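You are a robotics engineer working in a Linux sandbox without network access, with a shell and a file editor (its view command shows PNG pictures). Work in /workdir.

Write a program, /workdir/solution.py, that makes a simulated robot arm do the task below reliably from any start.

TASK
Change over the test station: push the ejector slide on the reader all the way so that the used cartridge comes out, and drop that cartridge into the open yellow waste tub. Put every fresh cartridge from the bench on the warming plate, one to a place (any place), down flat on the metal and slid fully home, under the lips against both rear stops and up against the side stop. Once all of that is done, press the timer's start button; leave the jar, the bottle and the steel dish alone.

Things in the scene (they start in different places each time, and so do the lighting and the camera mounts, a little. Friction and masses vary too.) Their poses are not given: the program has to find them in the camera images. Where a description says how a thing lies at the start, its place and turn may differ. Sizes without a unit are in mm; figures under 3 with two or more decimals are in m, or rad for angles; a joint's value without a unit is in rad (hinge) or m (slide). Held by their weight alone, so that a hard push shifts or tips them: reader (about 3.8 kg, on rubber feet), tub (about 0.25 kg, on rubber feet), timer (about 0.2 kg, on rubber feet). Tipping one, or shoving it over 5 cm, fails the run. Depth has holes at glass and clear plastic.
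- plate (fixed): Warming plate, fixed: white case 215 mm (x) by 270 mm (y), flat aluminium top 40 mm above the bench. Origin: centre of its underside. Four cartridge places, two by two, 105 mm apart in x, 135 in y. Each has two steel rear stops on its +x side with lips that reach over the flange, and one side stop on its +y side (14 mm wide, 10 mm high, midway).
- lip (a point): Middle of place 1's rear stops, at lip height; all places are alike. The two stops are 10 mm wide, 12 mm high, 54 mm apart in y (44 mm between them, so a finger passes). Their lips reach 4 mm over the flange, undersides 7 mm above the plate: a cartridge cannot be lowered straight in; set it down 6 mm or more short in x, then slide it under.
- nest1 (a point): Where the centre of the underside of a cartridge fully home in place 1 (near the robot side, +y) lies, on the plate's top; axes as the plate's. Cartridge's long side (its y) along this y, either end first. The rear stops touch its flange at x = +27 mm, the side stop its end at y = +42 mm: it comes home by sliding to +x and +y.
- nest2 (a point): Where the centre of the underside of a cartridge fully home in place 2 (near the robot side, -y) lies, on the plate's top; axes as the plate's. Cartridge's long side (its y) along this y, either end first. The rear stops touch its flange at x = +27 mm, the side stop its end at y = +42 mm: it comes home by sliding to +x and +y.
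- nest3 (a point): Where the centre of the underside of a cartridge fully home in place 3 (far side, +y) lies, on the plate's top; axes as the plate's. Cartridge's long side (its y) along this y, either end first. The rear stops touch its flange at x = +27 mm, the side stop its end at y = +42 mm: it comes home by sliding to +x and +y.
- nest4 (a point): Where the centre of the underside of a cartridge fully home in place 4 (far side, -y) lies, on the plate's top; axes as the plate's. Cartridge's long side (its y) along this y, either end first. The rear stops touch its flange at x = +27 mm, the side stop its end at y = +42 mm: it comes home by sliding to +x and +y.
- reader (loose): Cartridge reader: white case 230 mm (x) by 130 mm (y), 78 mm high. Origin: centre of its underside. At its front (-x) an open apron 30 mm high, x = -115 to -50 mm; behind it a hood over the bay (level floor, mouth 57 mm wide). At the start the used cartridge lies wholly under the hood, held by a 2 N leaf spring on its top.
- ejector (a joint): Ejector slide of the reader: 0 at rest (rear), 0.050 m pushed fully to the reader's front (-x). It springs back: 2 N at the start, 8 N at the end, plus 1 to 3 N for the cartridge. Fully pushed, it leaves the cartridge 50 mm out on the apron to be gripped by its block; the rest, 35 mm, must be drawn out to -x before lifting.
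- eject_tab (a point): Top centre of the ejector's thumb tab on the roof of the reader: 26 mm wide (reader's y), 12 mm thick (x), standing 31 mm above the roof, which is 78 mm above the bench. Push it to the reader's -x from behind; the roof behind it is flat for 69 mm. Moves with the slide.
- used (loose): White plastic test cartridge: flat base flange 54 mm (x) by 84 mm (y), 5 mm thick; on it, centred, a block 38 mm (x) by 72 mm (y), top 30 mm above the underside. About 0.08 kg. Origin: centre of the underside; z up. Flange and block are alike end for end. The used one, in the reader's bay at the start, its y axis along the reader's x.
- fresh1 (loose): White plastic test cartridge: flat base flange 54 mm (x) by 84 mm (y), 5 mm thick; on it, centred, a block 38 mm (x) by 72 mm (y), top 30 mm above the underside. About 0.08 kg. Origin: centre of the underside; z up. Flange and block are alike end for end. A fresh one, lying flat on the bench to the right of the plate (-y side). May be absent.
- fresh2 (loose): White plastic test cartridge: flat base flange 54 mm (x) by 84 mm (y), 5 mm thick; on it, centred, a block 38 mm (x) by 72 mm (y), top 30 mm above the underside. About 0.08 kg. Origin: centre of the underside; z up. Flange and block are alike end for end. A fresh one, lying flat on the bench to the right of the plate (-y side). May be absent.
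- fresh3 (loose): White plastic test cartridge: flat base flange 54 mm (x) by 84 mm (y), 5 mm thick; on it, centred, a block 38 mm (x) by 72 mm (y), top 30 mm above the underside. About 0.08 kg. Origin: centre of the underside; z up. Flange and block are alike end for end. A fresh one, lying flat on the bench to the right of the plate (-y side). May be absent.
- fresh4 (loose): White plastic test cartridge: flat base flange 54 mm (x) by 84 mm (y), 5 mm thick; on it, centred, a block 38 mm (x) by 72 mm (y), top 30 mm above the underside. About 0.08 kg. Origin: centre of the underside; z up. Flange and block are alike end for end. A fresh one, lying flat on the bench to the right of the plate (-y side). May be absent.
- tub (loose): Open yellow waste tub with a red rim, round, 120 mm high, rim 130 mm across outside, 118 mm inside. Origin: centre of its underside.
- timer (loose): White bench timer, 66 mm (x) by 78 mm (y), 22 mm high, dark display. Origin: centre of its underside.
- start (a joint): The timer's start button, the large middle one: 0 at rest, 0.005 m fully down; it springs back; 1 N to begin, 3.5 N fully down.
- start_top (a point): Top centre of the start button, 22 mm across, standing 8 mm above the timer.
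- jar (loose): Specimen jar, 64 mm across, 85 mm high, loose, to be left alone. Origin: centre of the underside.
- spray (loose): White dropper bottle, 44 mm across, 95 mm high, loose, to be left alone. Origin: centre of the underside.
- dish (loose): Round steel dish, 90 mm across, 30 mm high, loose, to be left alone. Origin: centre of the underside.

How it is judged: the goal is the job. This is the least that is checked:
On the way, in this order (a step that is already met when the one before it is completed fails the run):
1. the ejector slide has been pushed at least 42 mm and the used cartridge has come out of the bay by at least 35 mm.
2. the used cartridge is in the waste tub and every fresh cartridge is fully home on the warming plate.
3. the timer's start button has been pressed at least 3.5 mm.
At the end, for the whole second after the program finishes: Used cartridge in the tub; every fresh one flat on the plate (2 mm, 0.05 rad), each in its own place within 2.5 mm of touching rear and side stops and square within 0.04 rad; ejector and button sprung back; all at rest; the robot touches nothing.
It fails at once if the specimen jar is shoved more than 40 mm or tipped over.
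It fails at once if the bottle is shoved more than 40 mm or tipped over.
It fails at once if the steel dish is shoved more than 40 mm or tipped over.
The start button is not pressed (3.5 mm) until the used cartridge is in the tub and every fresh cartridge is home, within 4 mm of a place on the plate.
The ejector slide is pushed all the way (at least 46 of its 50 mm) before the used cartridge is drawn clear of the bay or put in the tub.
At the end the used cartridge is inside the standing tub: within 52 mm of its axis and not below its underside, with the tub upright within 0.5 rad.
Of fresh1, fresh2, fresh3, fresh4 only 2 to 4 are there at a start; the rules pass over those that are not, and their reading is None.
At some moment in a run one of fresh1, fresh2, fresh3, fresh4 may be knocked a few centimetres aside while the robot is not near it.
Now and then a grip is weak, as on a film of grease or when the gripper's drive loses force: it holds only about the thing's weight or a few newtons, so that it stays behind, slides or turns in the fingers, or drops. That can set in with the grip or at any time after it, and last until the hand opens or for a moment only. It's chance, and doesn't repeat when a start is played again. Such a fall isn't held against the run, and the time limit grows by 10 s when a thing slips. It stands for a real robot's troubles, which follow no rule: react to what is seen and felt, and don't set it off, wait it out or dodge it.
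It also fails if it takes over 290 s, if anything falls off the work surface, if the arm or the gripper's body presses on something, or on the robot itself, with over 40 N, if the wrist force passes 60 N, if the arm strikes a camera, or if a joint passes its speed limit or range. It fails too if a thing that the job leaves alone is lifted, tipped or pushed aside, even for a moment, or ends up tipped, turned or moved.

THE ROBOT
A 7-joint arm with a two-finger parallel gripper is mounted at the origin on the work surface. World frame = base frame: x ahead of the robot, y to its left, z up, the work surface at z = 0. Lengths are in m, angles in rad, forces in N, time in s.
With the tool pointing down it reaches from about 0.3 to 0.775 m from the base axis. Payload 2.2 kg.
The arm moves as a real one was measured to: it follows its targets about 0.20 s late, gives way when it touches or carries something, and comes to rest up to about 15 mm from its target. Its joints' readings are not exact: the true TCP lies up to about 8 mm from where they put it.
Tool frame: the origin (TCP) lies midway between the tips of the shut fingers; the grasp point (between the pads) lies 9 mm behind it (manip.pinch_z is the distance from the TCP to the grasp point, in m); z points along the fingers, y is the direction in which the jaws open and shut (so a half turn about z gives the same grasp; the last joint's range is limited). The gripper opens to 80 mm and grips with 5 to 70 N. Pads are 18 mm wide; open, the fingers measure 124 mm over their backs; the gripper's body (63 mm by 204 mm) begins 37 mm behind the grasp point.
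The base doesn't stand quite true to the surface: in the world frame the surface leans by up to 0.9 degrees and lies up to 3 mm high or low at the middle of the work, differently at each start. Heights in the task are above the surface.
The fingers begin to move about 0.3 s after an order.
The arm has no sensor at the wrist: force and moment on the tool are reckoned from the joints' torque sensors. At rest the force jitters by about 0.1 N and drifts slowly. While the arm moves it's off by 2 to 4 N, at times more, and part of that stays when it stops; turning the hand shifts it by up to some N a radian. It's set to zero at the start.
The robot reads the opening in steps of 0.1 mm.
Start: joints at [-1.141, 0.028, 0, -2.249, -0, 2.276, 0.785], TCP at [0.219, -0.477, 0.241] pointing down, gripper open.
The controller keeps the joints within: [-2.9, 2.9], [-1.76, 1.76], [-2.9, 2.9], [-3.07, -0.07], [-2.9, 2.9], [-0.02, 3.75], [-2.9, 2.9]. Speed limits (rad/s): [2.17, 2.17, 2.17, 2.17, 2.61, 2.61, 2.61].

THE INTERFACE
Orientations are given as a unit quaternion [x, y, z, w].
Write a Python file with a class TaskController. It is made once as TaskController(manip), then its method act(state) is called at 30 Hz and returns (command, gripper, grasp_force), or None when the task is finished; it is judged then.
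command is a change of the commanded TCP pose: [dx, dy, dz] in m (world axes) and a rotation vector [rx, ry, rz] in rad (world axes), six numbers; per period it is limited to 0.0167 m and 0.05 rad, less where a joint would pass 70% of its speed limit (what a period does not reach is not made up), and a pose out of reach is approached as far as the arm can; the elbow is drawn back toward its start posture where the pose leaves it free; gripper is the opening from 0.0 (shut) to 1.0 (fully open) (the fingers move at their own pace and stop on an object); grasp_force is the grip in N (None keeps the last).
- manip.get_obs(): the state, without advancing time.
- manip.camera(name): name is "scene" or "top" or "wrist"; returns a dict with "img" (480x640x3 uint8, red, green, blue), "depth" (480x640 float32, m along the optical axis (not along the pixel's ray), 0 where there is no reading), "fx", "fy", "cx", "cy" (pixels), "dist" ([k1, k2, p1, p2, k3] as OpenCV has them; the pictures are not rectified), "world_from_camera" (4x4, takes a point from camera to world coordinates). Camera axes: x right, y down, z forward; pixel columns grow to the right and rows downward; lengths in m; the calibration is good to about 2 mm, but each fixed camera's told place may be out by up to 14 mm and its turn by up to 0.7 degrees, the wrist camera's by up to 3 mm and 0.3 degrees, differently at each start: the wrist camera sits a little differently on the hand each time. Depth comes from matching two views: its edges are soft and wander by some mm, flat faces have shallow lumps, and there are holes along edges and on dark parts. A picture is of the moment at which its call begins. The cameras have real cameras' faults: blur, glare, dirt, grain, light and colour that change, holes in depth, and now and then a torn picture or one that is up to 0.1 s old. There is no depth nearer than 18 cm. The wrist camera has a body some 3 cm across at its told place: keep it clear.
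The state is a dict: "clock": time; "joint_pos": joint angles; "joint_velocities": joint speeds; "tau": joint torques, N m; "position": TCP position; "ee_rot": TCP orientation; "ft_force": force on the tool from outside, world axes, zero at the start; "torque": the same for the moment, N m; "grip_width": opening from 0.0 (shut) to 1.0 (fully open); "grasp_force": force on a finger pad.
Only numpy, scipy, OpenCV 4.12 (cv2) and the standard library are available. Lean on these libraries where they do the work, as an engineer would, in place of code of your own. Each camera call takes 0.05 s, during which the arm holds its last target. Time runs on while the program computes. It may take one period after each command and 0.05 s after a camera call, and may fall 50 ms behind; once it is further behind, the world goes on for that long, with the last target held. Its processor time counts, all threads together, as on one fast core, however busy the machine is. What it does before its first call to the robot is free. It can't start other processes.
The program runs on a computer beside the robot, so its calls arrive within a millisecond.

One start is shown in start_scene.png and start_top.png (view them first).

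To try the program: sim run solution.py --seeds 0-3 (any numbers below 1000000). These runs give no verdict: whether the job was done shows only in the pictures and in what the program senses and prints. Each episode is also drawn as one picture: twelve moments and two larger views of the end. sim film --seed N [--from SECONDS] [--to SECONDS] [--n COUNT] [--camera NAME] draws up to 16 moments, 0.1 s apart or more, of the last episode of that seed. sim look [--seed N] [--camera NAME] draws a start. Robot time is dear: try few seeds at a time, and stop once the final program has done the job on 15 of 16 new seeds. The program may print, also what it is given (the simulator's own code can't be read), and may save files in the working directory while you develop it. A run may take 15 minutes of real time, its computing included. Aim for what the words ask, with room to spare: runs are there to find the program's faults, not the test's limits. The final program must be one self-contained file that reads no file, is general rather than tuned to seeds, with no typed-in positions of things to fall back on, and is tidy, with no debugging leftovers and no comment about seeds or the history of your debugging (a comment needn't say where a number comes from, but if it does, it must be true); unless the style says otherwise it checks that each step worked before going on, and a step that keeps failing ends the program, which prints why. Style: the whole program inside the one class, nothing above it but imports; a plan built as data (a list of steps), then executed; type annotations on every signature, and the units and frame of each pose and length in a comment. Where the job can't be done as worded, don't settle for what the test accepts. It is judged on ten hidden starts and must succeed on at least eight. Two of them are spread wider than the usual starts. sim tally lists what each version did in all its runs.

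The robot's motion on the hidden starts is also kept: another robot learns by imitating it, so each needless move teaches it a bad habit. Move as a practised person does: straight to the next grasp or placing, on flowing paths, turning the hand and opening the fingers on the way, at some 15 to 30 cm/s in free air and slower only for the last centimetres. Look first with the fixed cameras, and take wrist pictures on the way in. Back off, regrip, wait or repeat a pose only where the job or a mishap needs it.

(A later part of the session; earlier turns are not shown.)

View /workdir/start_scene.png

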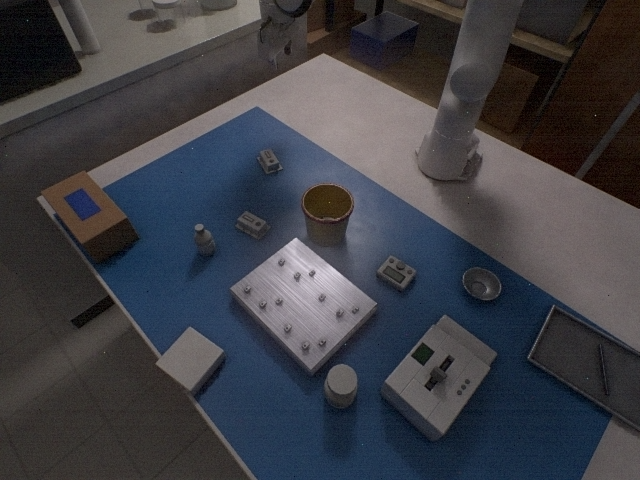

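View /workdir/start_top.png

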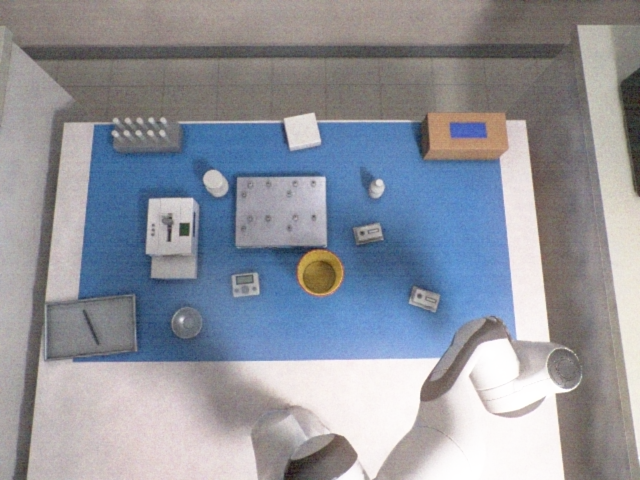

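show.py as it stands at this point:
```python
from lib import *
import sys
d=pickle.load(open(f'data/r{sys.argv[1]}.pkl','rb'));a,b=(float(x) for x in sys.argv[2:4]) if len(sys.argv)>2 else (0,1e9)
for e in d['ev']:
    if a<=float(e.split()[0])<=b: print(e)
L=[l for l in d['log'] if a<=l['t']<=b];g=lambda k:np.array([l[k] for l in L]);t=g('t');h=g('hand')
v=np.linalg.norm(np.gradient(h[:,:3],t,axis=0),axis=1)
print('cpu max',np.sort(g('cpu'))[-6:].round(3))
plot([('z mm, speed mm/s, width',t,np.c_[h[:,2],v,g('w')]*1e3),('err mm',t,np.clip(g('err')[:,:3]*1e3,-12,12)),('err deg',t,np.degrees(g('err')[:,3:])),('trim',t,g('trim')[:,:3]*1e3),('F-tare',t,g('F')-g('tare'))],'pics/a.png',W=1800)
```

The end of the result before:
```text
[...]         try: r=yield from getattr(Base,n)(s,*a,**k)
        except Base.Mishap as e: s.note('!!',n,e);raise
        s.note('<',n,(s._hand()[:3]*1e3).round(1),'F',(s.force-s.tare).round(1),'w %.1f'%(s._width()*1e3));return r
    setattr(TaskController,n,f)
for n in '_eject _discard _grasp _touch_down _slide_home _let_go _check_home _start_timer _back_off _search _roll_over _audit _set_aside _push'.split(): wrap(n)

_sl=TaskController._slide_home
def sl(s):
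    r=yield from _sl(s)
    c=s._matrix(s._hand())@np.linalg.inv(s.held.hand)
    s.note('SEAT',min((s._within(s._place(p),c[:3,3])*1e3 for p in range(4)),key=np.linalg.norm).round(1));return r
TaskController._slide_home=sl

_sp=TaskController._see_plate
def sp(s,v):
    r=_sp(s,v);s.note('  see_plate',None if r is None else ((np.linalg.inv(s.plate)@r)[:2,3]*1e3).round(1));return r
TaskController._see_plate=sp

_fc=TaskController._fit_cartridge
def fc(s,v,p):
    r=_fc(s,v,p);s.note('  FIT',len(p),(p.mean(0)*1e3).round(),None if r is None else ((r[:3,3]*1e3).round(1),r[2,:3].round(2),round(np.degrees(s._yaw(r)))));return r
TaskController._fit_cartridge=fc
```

```bash
cd /workdir && sed -n 246,286p solution.py; echo ......; sed -n 744,787p solution.py; echo ......; sed -n 1202,1299p solution.py
```

```bash
cd /workdir && python3 show.py 5 | grep -v trace | head -70; cat shots.py; cat off.py | head -40; sim tally | tail -30
```

```text
        self.used = yield from self._sight(hover, self._see_ejected, "the used cartridge a full stroke out")

    def _discard(self) -> Script:
        """Takes the used cartridge from wherever it lies, drops it in the tub and sees it lie there."""
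        if self.used is None:
            if (yield from self._search(self._note_used)):
                return
            self.whereabouts = self.used[:2, 3]
            hover = self._hover(self.used, self._best_grip(self.used))
            used, self.used = self.used, None
            self.used = yield from self._approach(hover, lambda view: self._see_stray(view, used), "the used cartridge")
        used, self.used = self.used, None
        x, y, z = self._within(self.reader, used[:3, 3])
        if -0.098 < x < 0 and abs(y) < 0.012 and abs(z - self.APRON.height) < 0.005:
            grip = self._bay_grip()
            yield from self._grasp(used @ self._frame(yaw=np.pi * (used[:3, 1] @ self.reader[:3, 0] > 0)), grip)
            yield from self._draw_out(max(x + 0.090, 0))
        else:
            grip = self._best_grip(used)
            yield from self._grasp(used, grip)
        release = self._pose(self._poised(self._carried(), self.tub[:2, 3], self.TUB_HEIGHT + 0.010) @ grip.hand)
        self._travel(release)
        yield from self._until(lambda: np.linalg.norm((self._hand() - release)[:3]) < 0.008)
        yield from self._open_jaws()
        for _ in range(8):
            if self._tub_holds_cartridge(self._view("wrist", self.shift)):
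                return
            yield
        raise self.Mishap("the used cartridge is not to be seen in the tub")

    def _load_plate(self) -> Script:
        """Seats one fresh cartridge after another until all are home."""
        for _ in range(12):
            if len(self.filled) >= self.count and not self.loose:
                return
            while len(self.filled) + len(self.loose) < self.count:
                yield from self._search(self._note_fresh)
            planned = self._choose_job(self.loose)
            self.loose = [other for other in self.loose if other is not planned.cartridge]
            self.whereabouts, self.opening = planned.cartridge[:2, 3], planned.grip.opening
            on_bench = self._lies_flat(planned.cartridge, 0.0)
......
        top = (self._body_points() @ cartridge[2, :3]).max() + cartridge[2, 3]
        if not self._upright(cartridge):
            hand = self._frame(*hand[:3, 3], self._pose(hand)[5]) @ self._pointing_down()
        return self._pose(hand @ self._frame(z=hand[2, 3] - top - self.LOOK_RANGE))

    # ------------------------------------------------------------------ obstacles

    def _map_fixtures(self, views: Sequence[View]) -> np.ndarray:
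        """Height map (m) of all but the cartridges: known things by their shapes, the rest as seen."""
        heights = np.zeros(self.MAP_SHAPE, np.float32)
        for view in views:
            filled = np.nan_to_num(view.height)
            smooth = cv2.morphologyEx(filled, cv2.MORPH_GRADIENT, np.ones((3, 3))) < 0.025
            points = self._points(view, smooth & (filled > 0.012) & (filled < 0.14))
            np.maximum.at(heights, self._cells(points), points[:, 2])
        heights = cv2.morphologyEx(heights, cv2.MORPH_CLOSE, np.ones((3, 3)))
        heights[[0, -1]] = heights[:, [0, -1]] = 0  # where points from beyond the map pile up
        shapes = [(self.plate, self.PLATE), (self.timer, self.TIMER), (self.reader, self.APRON),
                  (self.reader, self.ROOF), (self.reader, self.TAB)]
        shapes += [(self._place(place) @ self._frame(*stop), self.STOP)
                   for place in range(len(self.PLACES)) for stop in self.STOPS]
        for frame, face in shapes + [(cartridge, self.BLOCK) for cartridge in self.loose]:
            self._stamp(heights, frame, face._replace(length=face.length + 0.03, width=face.width + 0.03), 0.0)
        centre = tuple(int(index) for index in self._cells(self.tub[:3, 3])[::-1])
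        cv2.circle(heights, centre, round((self.TUB_RADIUS + 0.02) / self.CELL), 0.0, -1)
        _, labels, blobs, _ = cv2.connectedComponentsWithStats((heights > 0).astype(np.uint8))
        heights[blobs[labels, cv2.CC_STAT_AREA] < 12] = 0  # specks
        for frame, face in shapes:
            self._stamp(heights, frame, face, frame[2, 3] + face.height)
        cv2.circle(heights, centre, round(self.TUB_RADIUS / self.CELL), self.TUB_HEIGHT, -1)
        return heights

    def _obstacles(self, loose: Optional[Sequence[np.ndarray]] = None) -> np.ndarray:
        """Height map (m) with the placed cartridges and the given loose ones (by default all)."""
        heights = self.fixtures.copy()
        for frame in [self._place(place) for place in self.filled] + list(self.loose if loose is None else loose):
            body = self._body_points() @ frame[:3, :3].T + frame[:3, 3]
            if frame[2, 2] > 0.998:
                self._stamp(heights, frame, self.BLOCK, body[:, 2].max())
            else:
                cells = np.column_stack(self._cells(body)[::-1]).astype(np.int32)
                cv2.fillConvexPoly(heights, cv2.convexHull(cells), body[:, 2].max())
        return heights

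......
    def _fit_cartridge(self, view: View, points: np.ndarray) -> Optional[np.ndarray]:
        """Frame of the cartridge whose surface holds the bench points (m) and hides nothing the view shows."""
        boxes = [(np.array([0, 0, face.height / 2]), np.array([face.length, face.width, face.height]) / 2)
                 for face in (self.BLOCK, self.FLANGE)]
        body = self._body_points()
        middle = boxes[0][0]
        rounding = 0.006  # of the model's edges (m), which centres it on a face seen alone

        def frame_of(guess: np.ndarray) -> np.ndarray:
            frame = self._frame(*guess[:3])
            frame[:3, :3] = Rotation.from_rotvec(guess[3:]).as_matrix()
            return frame @ self._frame(*-middle)

        def distances(guess: np.ndarray) -> np.ndarray:
            frame = frame_of(guess)
            excess = [abs(self._within(frame, points) - centre) - half + rounding for centre, half in boxes]
            return np.min([np.linalg.norm(np.maximum(e, 0), axis=1) + np.minimum(e.max(axis=1), 0)
                           for e in excess], axis=0) - rounding

        def settle(guess: np.ndarray, rounds: int) -> np.ndarray:
            return least_squares(lambda g: 1000 * distances(g), guess, loss="soft_l1", max_nfev=rounds,
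                                 x_scale=(0.03, 0.03, 0.03, 1, 1, 1)).x

        def misfit(guess: np.ndarray) -> float:
            frame = frame_of(guess)
            inner = (0.92 * (body - middle) + middle) @ frame[:3, :3].T + frame[:3, 3]
            seen_through = self._sample(view, inner[None])[0] < inner[:, 2] - 0.003
            return np.mean(abs(distances(guess)) > 0.002) + 2 * np.mean(seen_through | (inner[:, 2] < -0.003))

        (x, y), _, degrees = cv2.minAreaRect(points[:, :2].astype(np.float32))
        centre = (x, y, np.percentile(points[:, 2], 70) - 0.015)
        rests = [(0, 0), (180, 0), (0, 108), (0, -108), (103, 0), (-103, 0)]  # turns about x and y (degrees)
        starts = [np.r_[centre, Rotation.from_euler("xyz", (*rest, degrees + turn), degrees=True).as_rotvec()]
                  for rest in rests for turn in (0, 90)]
        best = settle(min((settle(start, 10) for start in starts), key=misfit), 40)
        if misfit(best) > 0.45:
            return None
        frame = frame_of(best)
        if frame[2, 2] > 0.998:
            floor = min((0.0, self.APRON.height, self.PLATE.height), key=lambda z: abs(z - frame[2, 3]))
            z = floor if self._lies_flat(frame, floor) else frame[2, 3]
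            flat = self._frame(*frame[:2, 3], z, self._yaw(frame))
            traced = self._trace(view, flat, self.BLOCK, reach=0.02)
            return flat if traced is None else traced
        return frame

    def _see_button(self, view: View) -> Optional[np.ndarray]:
        """Frame of the top of the start button."""
        cell, half = 0.001, 55
        origin = self.timer[:2, 3] - half * cell
        evidence = self._evidence([view], self.BUTTON_TOP, 0.003, origin, (2 * half, 2 * half), cell)
        radius = np.hypot(*np.mgrid[-16:17, -16:17] * cell)
        scores = self._score(evidence, radius < self.BUTTON_RADIUS, (radius > self.BUTTON_RADIUS) & (radius < 0.016))
        best = np.unravel_index(scores.argmax(), scores.shape)
        return self._frame(*(origin + cell * np.array(best)), self.BUTTON_TOP) if scores[best] > 0.6 else None

    def _tub_holds_cartridge(self, view: View) -> bool:
        """Whether something stands well above the middle of the tub's floor."""
        points = self._points(view, (view.height > 0.015) & (view.height < self.TUB_HEIGHT))
        return np.count_nonzero(np.linalg.norm(points[:, :2] - self.tub[:2, 3], axis=1) < 0.028) > 300

    # ------------------------------------------------------------------ moving and feeling

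    def _sense(self, state: dict) -> None:
        """Takes in this period's readings."""
        self.state = state
        frame = self._frame(*state["position"])
        frame[:3, :3] = Rotation.from_quat(state["ee_rot"]).as_matrix()
        pose = self._pose(frame)
        if not self.track:
            self.target, self.carrot = pose.copy(), pose.copy()
            self.recent.extend([pose] * self.SMOOTHING)
            self.history.append((state["clock"] - self.PERIOD, pose))
        self.track.append((state["clock"], pose))
        self.force += 0.6 * (np.asarray(state["ft_force"]) - self.force)
        if not self.in_contact:
            self.tare += 0.12 * (self.force - self.tare)

    def _servo(self) -> np.ndarray:
        """Advances along the route and returns this period's command (world frame).

        Feedback on the tracking error overcomes the joints' friction, except along `self.pushes`,
        where the target creeps on until the wanted force is felt.
        """
        now = self.state["clock"]
        periods = int(np.clip(round((now - self.history[-1][0]) / self.PERIOD), 1, 2))
        for _ in range(periods):
            self._advance()
        reference = np.mean(self.recent, axis=0)
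        self.history.append((now, reference))
        times, poses = zip(*self.history)
        error = np.array([np.interp(now - self.LAG, times, axis) for axis in np.transpose(poses)]) - self.track[-1][1]
        if self.guide is not None:
            contact = self.force - self.tare
            error[:3] += self.GIVE * (contact - self.guide * (contact @ self.guide))
        drift = (error - self.error) / periods
        change = (self.GAIN_I * self.PERIOD * np.clip(error, -0.02, 0.02) + self.GAIN_P * (error - self.error)
                  + self.GAIN_D / self.PERIOD * (drift - self.drift))
```

```text
1.97   FIT 416 [ 536. -385.   29.] (array([ 536.7, -379.9,    0. ]), array([0., 0., 1.]), 178)
2.05   FIT 443 [ 536. -385.   29.] (array([ 537. , -380.3,    0. ]), array([0., 0., 1.]), 177)
2.05 > _grasp 0.038 0.12
4.72 < _grasp [ 539.1 -386.1   12.6] F [ 0.4 -0.8  1.4] w 37.6
4.72 > _set_aside
9.09 < _set_aside [ 504.9 -242.1   41.7] F [0.  0.2 0.4] w 60.7
9.09 > _search
11.22   see_plate [-2.1 -0.7]
11.22   FIT 487 [ 499. -255.   74.] None
11.39   see_plate [-1.9  0.7]
11.39   FIT 429 [ 499. -255.   74.] None
11.67   see_plate [-2.5  0.9]
11.67   FIT 410 [ 500. -255.   74.] None
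11.82   see_plate [-2.1  0.6]
11.82   FIT 408 [ 499. -255.   74.] None
12.93   see_plate [0.5 3.5]
12.93   FIT 404 [ 504. -231.   46.] (array([ 508.2, -228.6,   36.4]), array([ 0.  ,  0.97, -0.24]), -17)
12.93 < _search [ 425.  -104.6  193.1] F [ 0.1  1.  -0.1] w 80.0
13.79   FIT 437 [ 500. -253.   74.] None
13.94   FIT 432 [ 499. -254.   74.] None
14.09   FIT 451 [ 500. -254.   74.] None
14.25   FIT 441 [ 499. -255.   74.] None
14.39   FIT 421 [ 499. -255.   74.] None
14.54   FIT 403 [ 499. -255.   74.] None
14.68   FIT 422 [ 499. -255.   74.] None
14.82   FIT 434 [ 499. -255.   74.] None
14.97   FIT 433 [ 499. -255.   74.] None
15.11   FIT 435 [ 498. -255.   74.] None
15.26   FIT 422 [ 499. -255.   74.] None
15.40   FIT 424 [ 499. -255.   74.] None
15.53   FIT 431 [ 499. -255.   74.] None
15.68   FIT 412 [ 499. -255.   74.] None
15.83   FIT 487 [ 499. -255.   74.] None
15.99   FIT 448 [ 499. -255.   74.] None
16.12   FIT 423 [ 498. -255.   74.] None
16.21   FIT 418 [ 498. -255.   74.] None
16.39   FIT 506 [ 498. -255.   74.] None
16.55   FIT 465 [ 499. -255.   74.] None
16.69 > _back_off
16.69 < _back_off [ 493.2 -248.2  208.4] F [0. 0. 0.] w 80.0
16.69 > _search
17.19   see_plate [-2.7  0.4]
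17.19   FIT 401 [ 499. -255.   74.] None
17.32   see_plate [-1.6  0.3]
17.32   FIT 451 [ 499. -255.   74.] None
17.70   see_plate [-1.8  0.6]
17.70   FIT 427 [ 499. -255.   74.] None
17.86   see_plate [-2.1  0.6]
17.86   FIT 445 [ 499. -254.   74.] None
18.98   see_plate [0.6 3.5]
18.98   FIT 428 [ 500. -243.   59.] (array([ 507.7, -229.9,   41.9]), array([ 0.  , -0.97, -0.24]), 163)
18.98 < _search [ 424.1 -104.7  193.2] F [-0.6  0.6  0.8] w 80.0
19.82   FIT 408 [ 499. -253.   74.] None
19.90   FIT 490 [ 499. -254.   74.] None
20.07   FIT 407 [ 499. -254.   74.] None
20.21   FIT 425 [ 499. -254.   74.] None
20.34   FIT 403 [ 499. -255.   74.] None
20.48   FIT 482 [ 498. -255.   74.] None
20.62   FIT 488 [ 498. -255.   74.] None
20.79   FIT 487 [ 498. -255.   74.] None
20.95   FIT 495 [ 499. -255.   74.] None
21.11   FIT 403 [ 499. -255.   74.] None
21.24   FIT 408 [ 499. -255.   74.] None
21.32   FIT 411 [ 499. -255.   74.] None
21.47   FIT 500 [ 499. -255.   74.] None
21.62   FIT 478 [ 499. -255.   74.] None
21.77   FIT 453 [ 499. -255.   74.] None
21.92   FIT 417 [ 499. -255.   74.] None
22.06   FIT 527 [ 498. -255.   74.] None
22.23   FIT 506 [ 498. -255.   74.] None
from lib import *
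import sys
d=run(sys.argv[1]);ims=[]
for T in sys.argv[2:]:
    n,t,c,sh,lv=min(d['shots'],key=lambda s:abs(s[1]-float(T)));P,ok=cloud(c)
    im=c['img'][...,::-1].copy();cv2.putText(im,'%s %.2f'%(n,t),(5,20),0,.7,(0,0,255),2)
    ims.append(np.vstack([im,col(P[...,2]-P[...,0]*lv[0]-P[...,1]*lv[1]-lv[2],ok)]))
im=np.hstack(ims);f=min(1,1900/im.shape[1]);cv2.imwrite('pics/b.png',cv2.resize(im,None,fx=f,fy=f,interpolation=cv2.INTER_AREA))
from lib import *
import time,sys,importlib
from solution import TaskController as TC
np.set_printoptions(precision=1,suppress=True,linewidth=170)
class M:
    def __init__(s,d): s.d=d;s.k=0
    def camera(s,n): s.k+=1;return s.d[n][s.k%len(s.d[n])]
def xy(c,f): return np.r_[f[:2,3]*1e3,np.degrees(c._yaw(f))]
ims=[]
seeds=range(int(sys.argv[1]),int(sys.argv[2]))
for i in seeds:
    d=load(i);c=TC(M(d));c._sense(d['st']);t=time.process_time()
    try: next(c._survey())
    except c.Mishap as e: print(i,'FAIL',e);continue
    print(i,'%.2fs'%(time.process_time()-t),'m',c.mount*1e3,'P',xy(c,c.plate),'R',xy(c,c.reader),'tub',xy(c,c.tub)[:2],'T',xy(c,c.timer),len(c.loose),'tubgap %.0f'%(1e3*abs(c._within(c.reader,c.tub[:3,3])[1])-167))
    im=np.hstack([col(c._obstacles(),np.ones(c.MAP_SHAPE,bool))[::-1,::-1][:150,25:],cv2.resize(d['top'][0]['img'][120:340,130:520,::-1],(266,150))]);cv2.putText(im,str(i),(5,15),0,.5,(255,255,255));ims.append(im)
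    c.carrot=np.r_[c.tub[:2,3],.16,0,0,0]
    while c.loose:
        t=time.process_time();k,g,p=c._choose_job(c.loose);t=time.process_time()-t;c.loose=[o for o in c.loose if o is not k]
        room=c._room(c._obstacles());goal=c._set_down(p,k)@g.hand
        a,b=c._crowding(room,k@g.hand,c._hand_points(g.opening)),c._crowding(room,goal,c._hand_points(None))
        if a+b>.13 or g.cost>.45 or len(sys.argv)>3: print('     ',xy(c,k),'place',p,'w',g.width,'cost %.2f yaw %.0f crowd %.2f %.2f  %.0fms'%(g.cost,np.degrees(c._pose(k@g.hand)[5]),a,b,t*1e3))
        c.filled.append(p);c.carrot=c._pose(goal)
while len(ims)%4: ims.append(ims[0]*0)
cv2.imwrite('pics/a.png',np.vstack([np.hstack(ims[k:k+4]) for k in range(0,len(ims),4)]))
versions 1-6: 20 runs
version 7, dev.py: 3 runs, on seeds 1-3; peak wrist force 16 N, highest fall 93 mm, largest shift of a thing to be left alone 0 mm
version 8, dev.py: 4 runs, on seeds 4-7; peak wrist force 17 N, highest fall 85 mm, largest shift of a thing to be left alone 0 mm
version 9, dev.py: 1 runs, on seeds 2; peak wrist force 51 N, highest fall 54 mm, largest shift of a thing to be left alone 0 mm
version 10, dev.py: 2 runs, on seeds 2-3; peak wrist force 23 N, highest fall 40 mm, largest shift of a thing to be left alone 0 mm
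version 11, dev.py: 3 runs, on seeds 2-3,8; peak wrist force 15 N, highest fall 79 mm, largest shift of a thing to be left alone 10 mm
version 12, cap.py: 48 runs, on seeds 100-147; peak wrist force 0 N, highest fall 0 mm, largest shift of a thing to be left alone 0 mm
version 13, who.py: 16 runs, on seeds 106-121; peak wrist force 0 N, highest fall 0 mm, largest shift of a thing to be left alone 0 mm
version 14, dev.py: 4 runs, on seeds 108,111,114,118; peak wrist force 17 N, highest fall 87 mm, largest shift of a thing to be left alone 0 mm
version 15, dev.py: 1 runs, on seeds 5; peak wrist force 2 N, highest fall 2 mm, largest shift of a thing to be left alone 0 mm
version 16, dev.py: 1 runs, on seeds 5; peak wrist force 2 N, highest fall 3 mm, largest shift of a thing to be left alone 0 mm
version 17, dev.py: 1 runs, on seeds 5; peak wrist force 2 N, highest fall 4 mm, largest shift of a thing to be left alone 0 mm
version 18, dev.py: 1 runs, on seeds 5; peak wrist force 2 N, highest fall 4 mm, largest shift of a thing to be left alone 0 mm
The program as it stands hasn't run.
```

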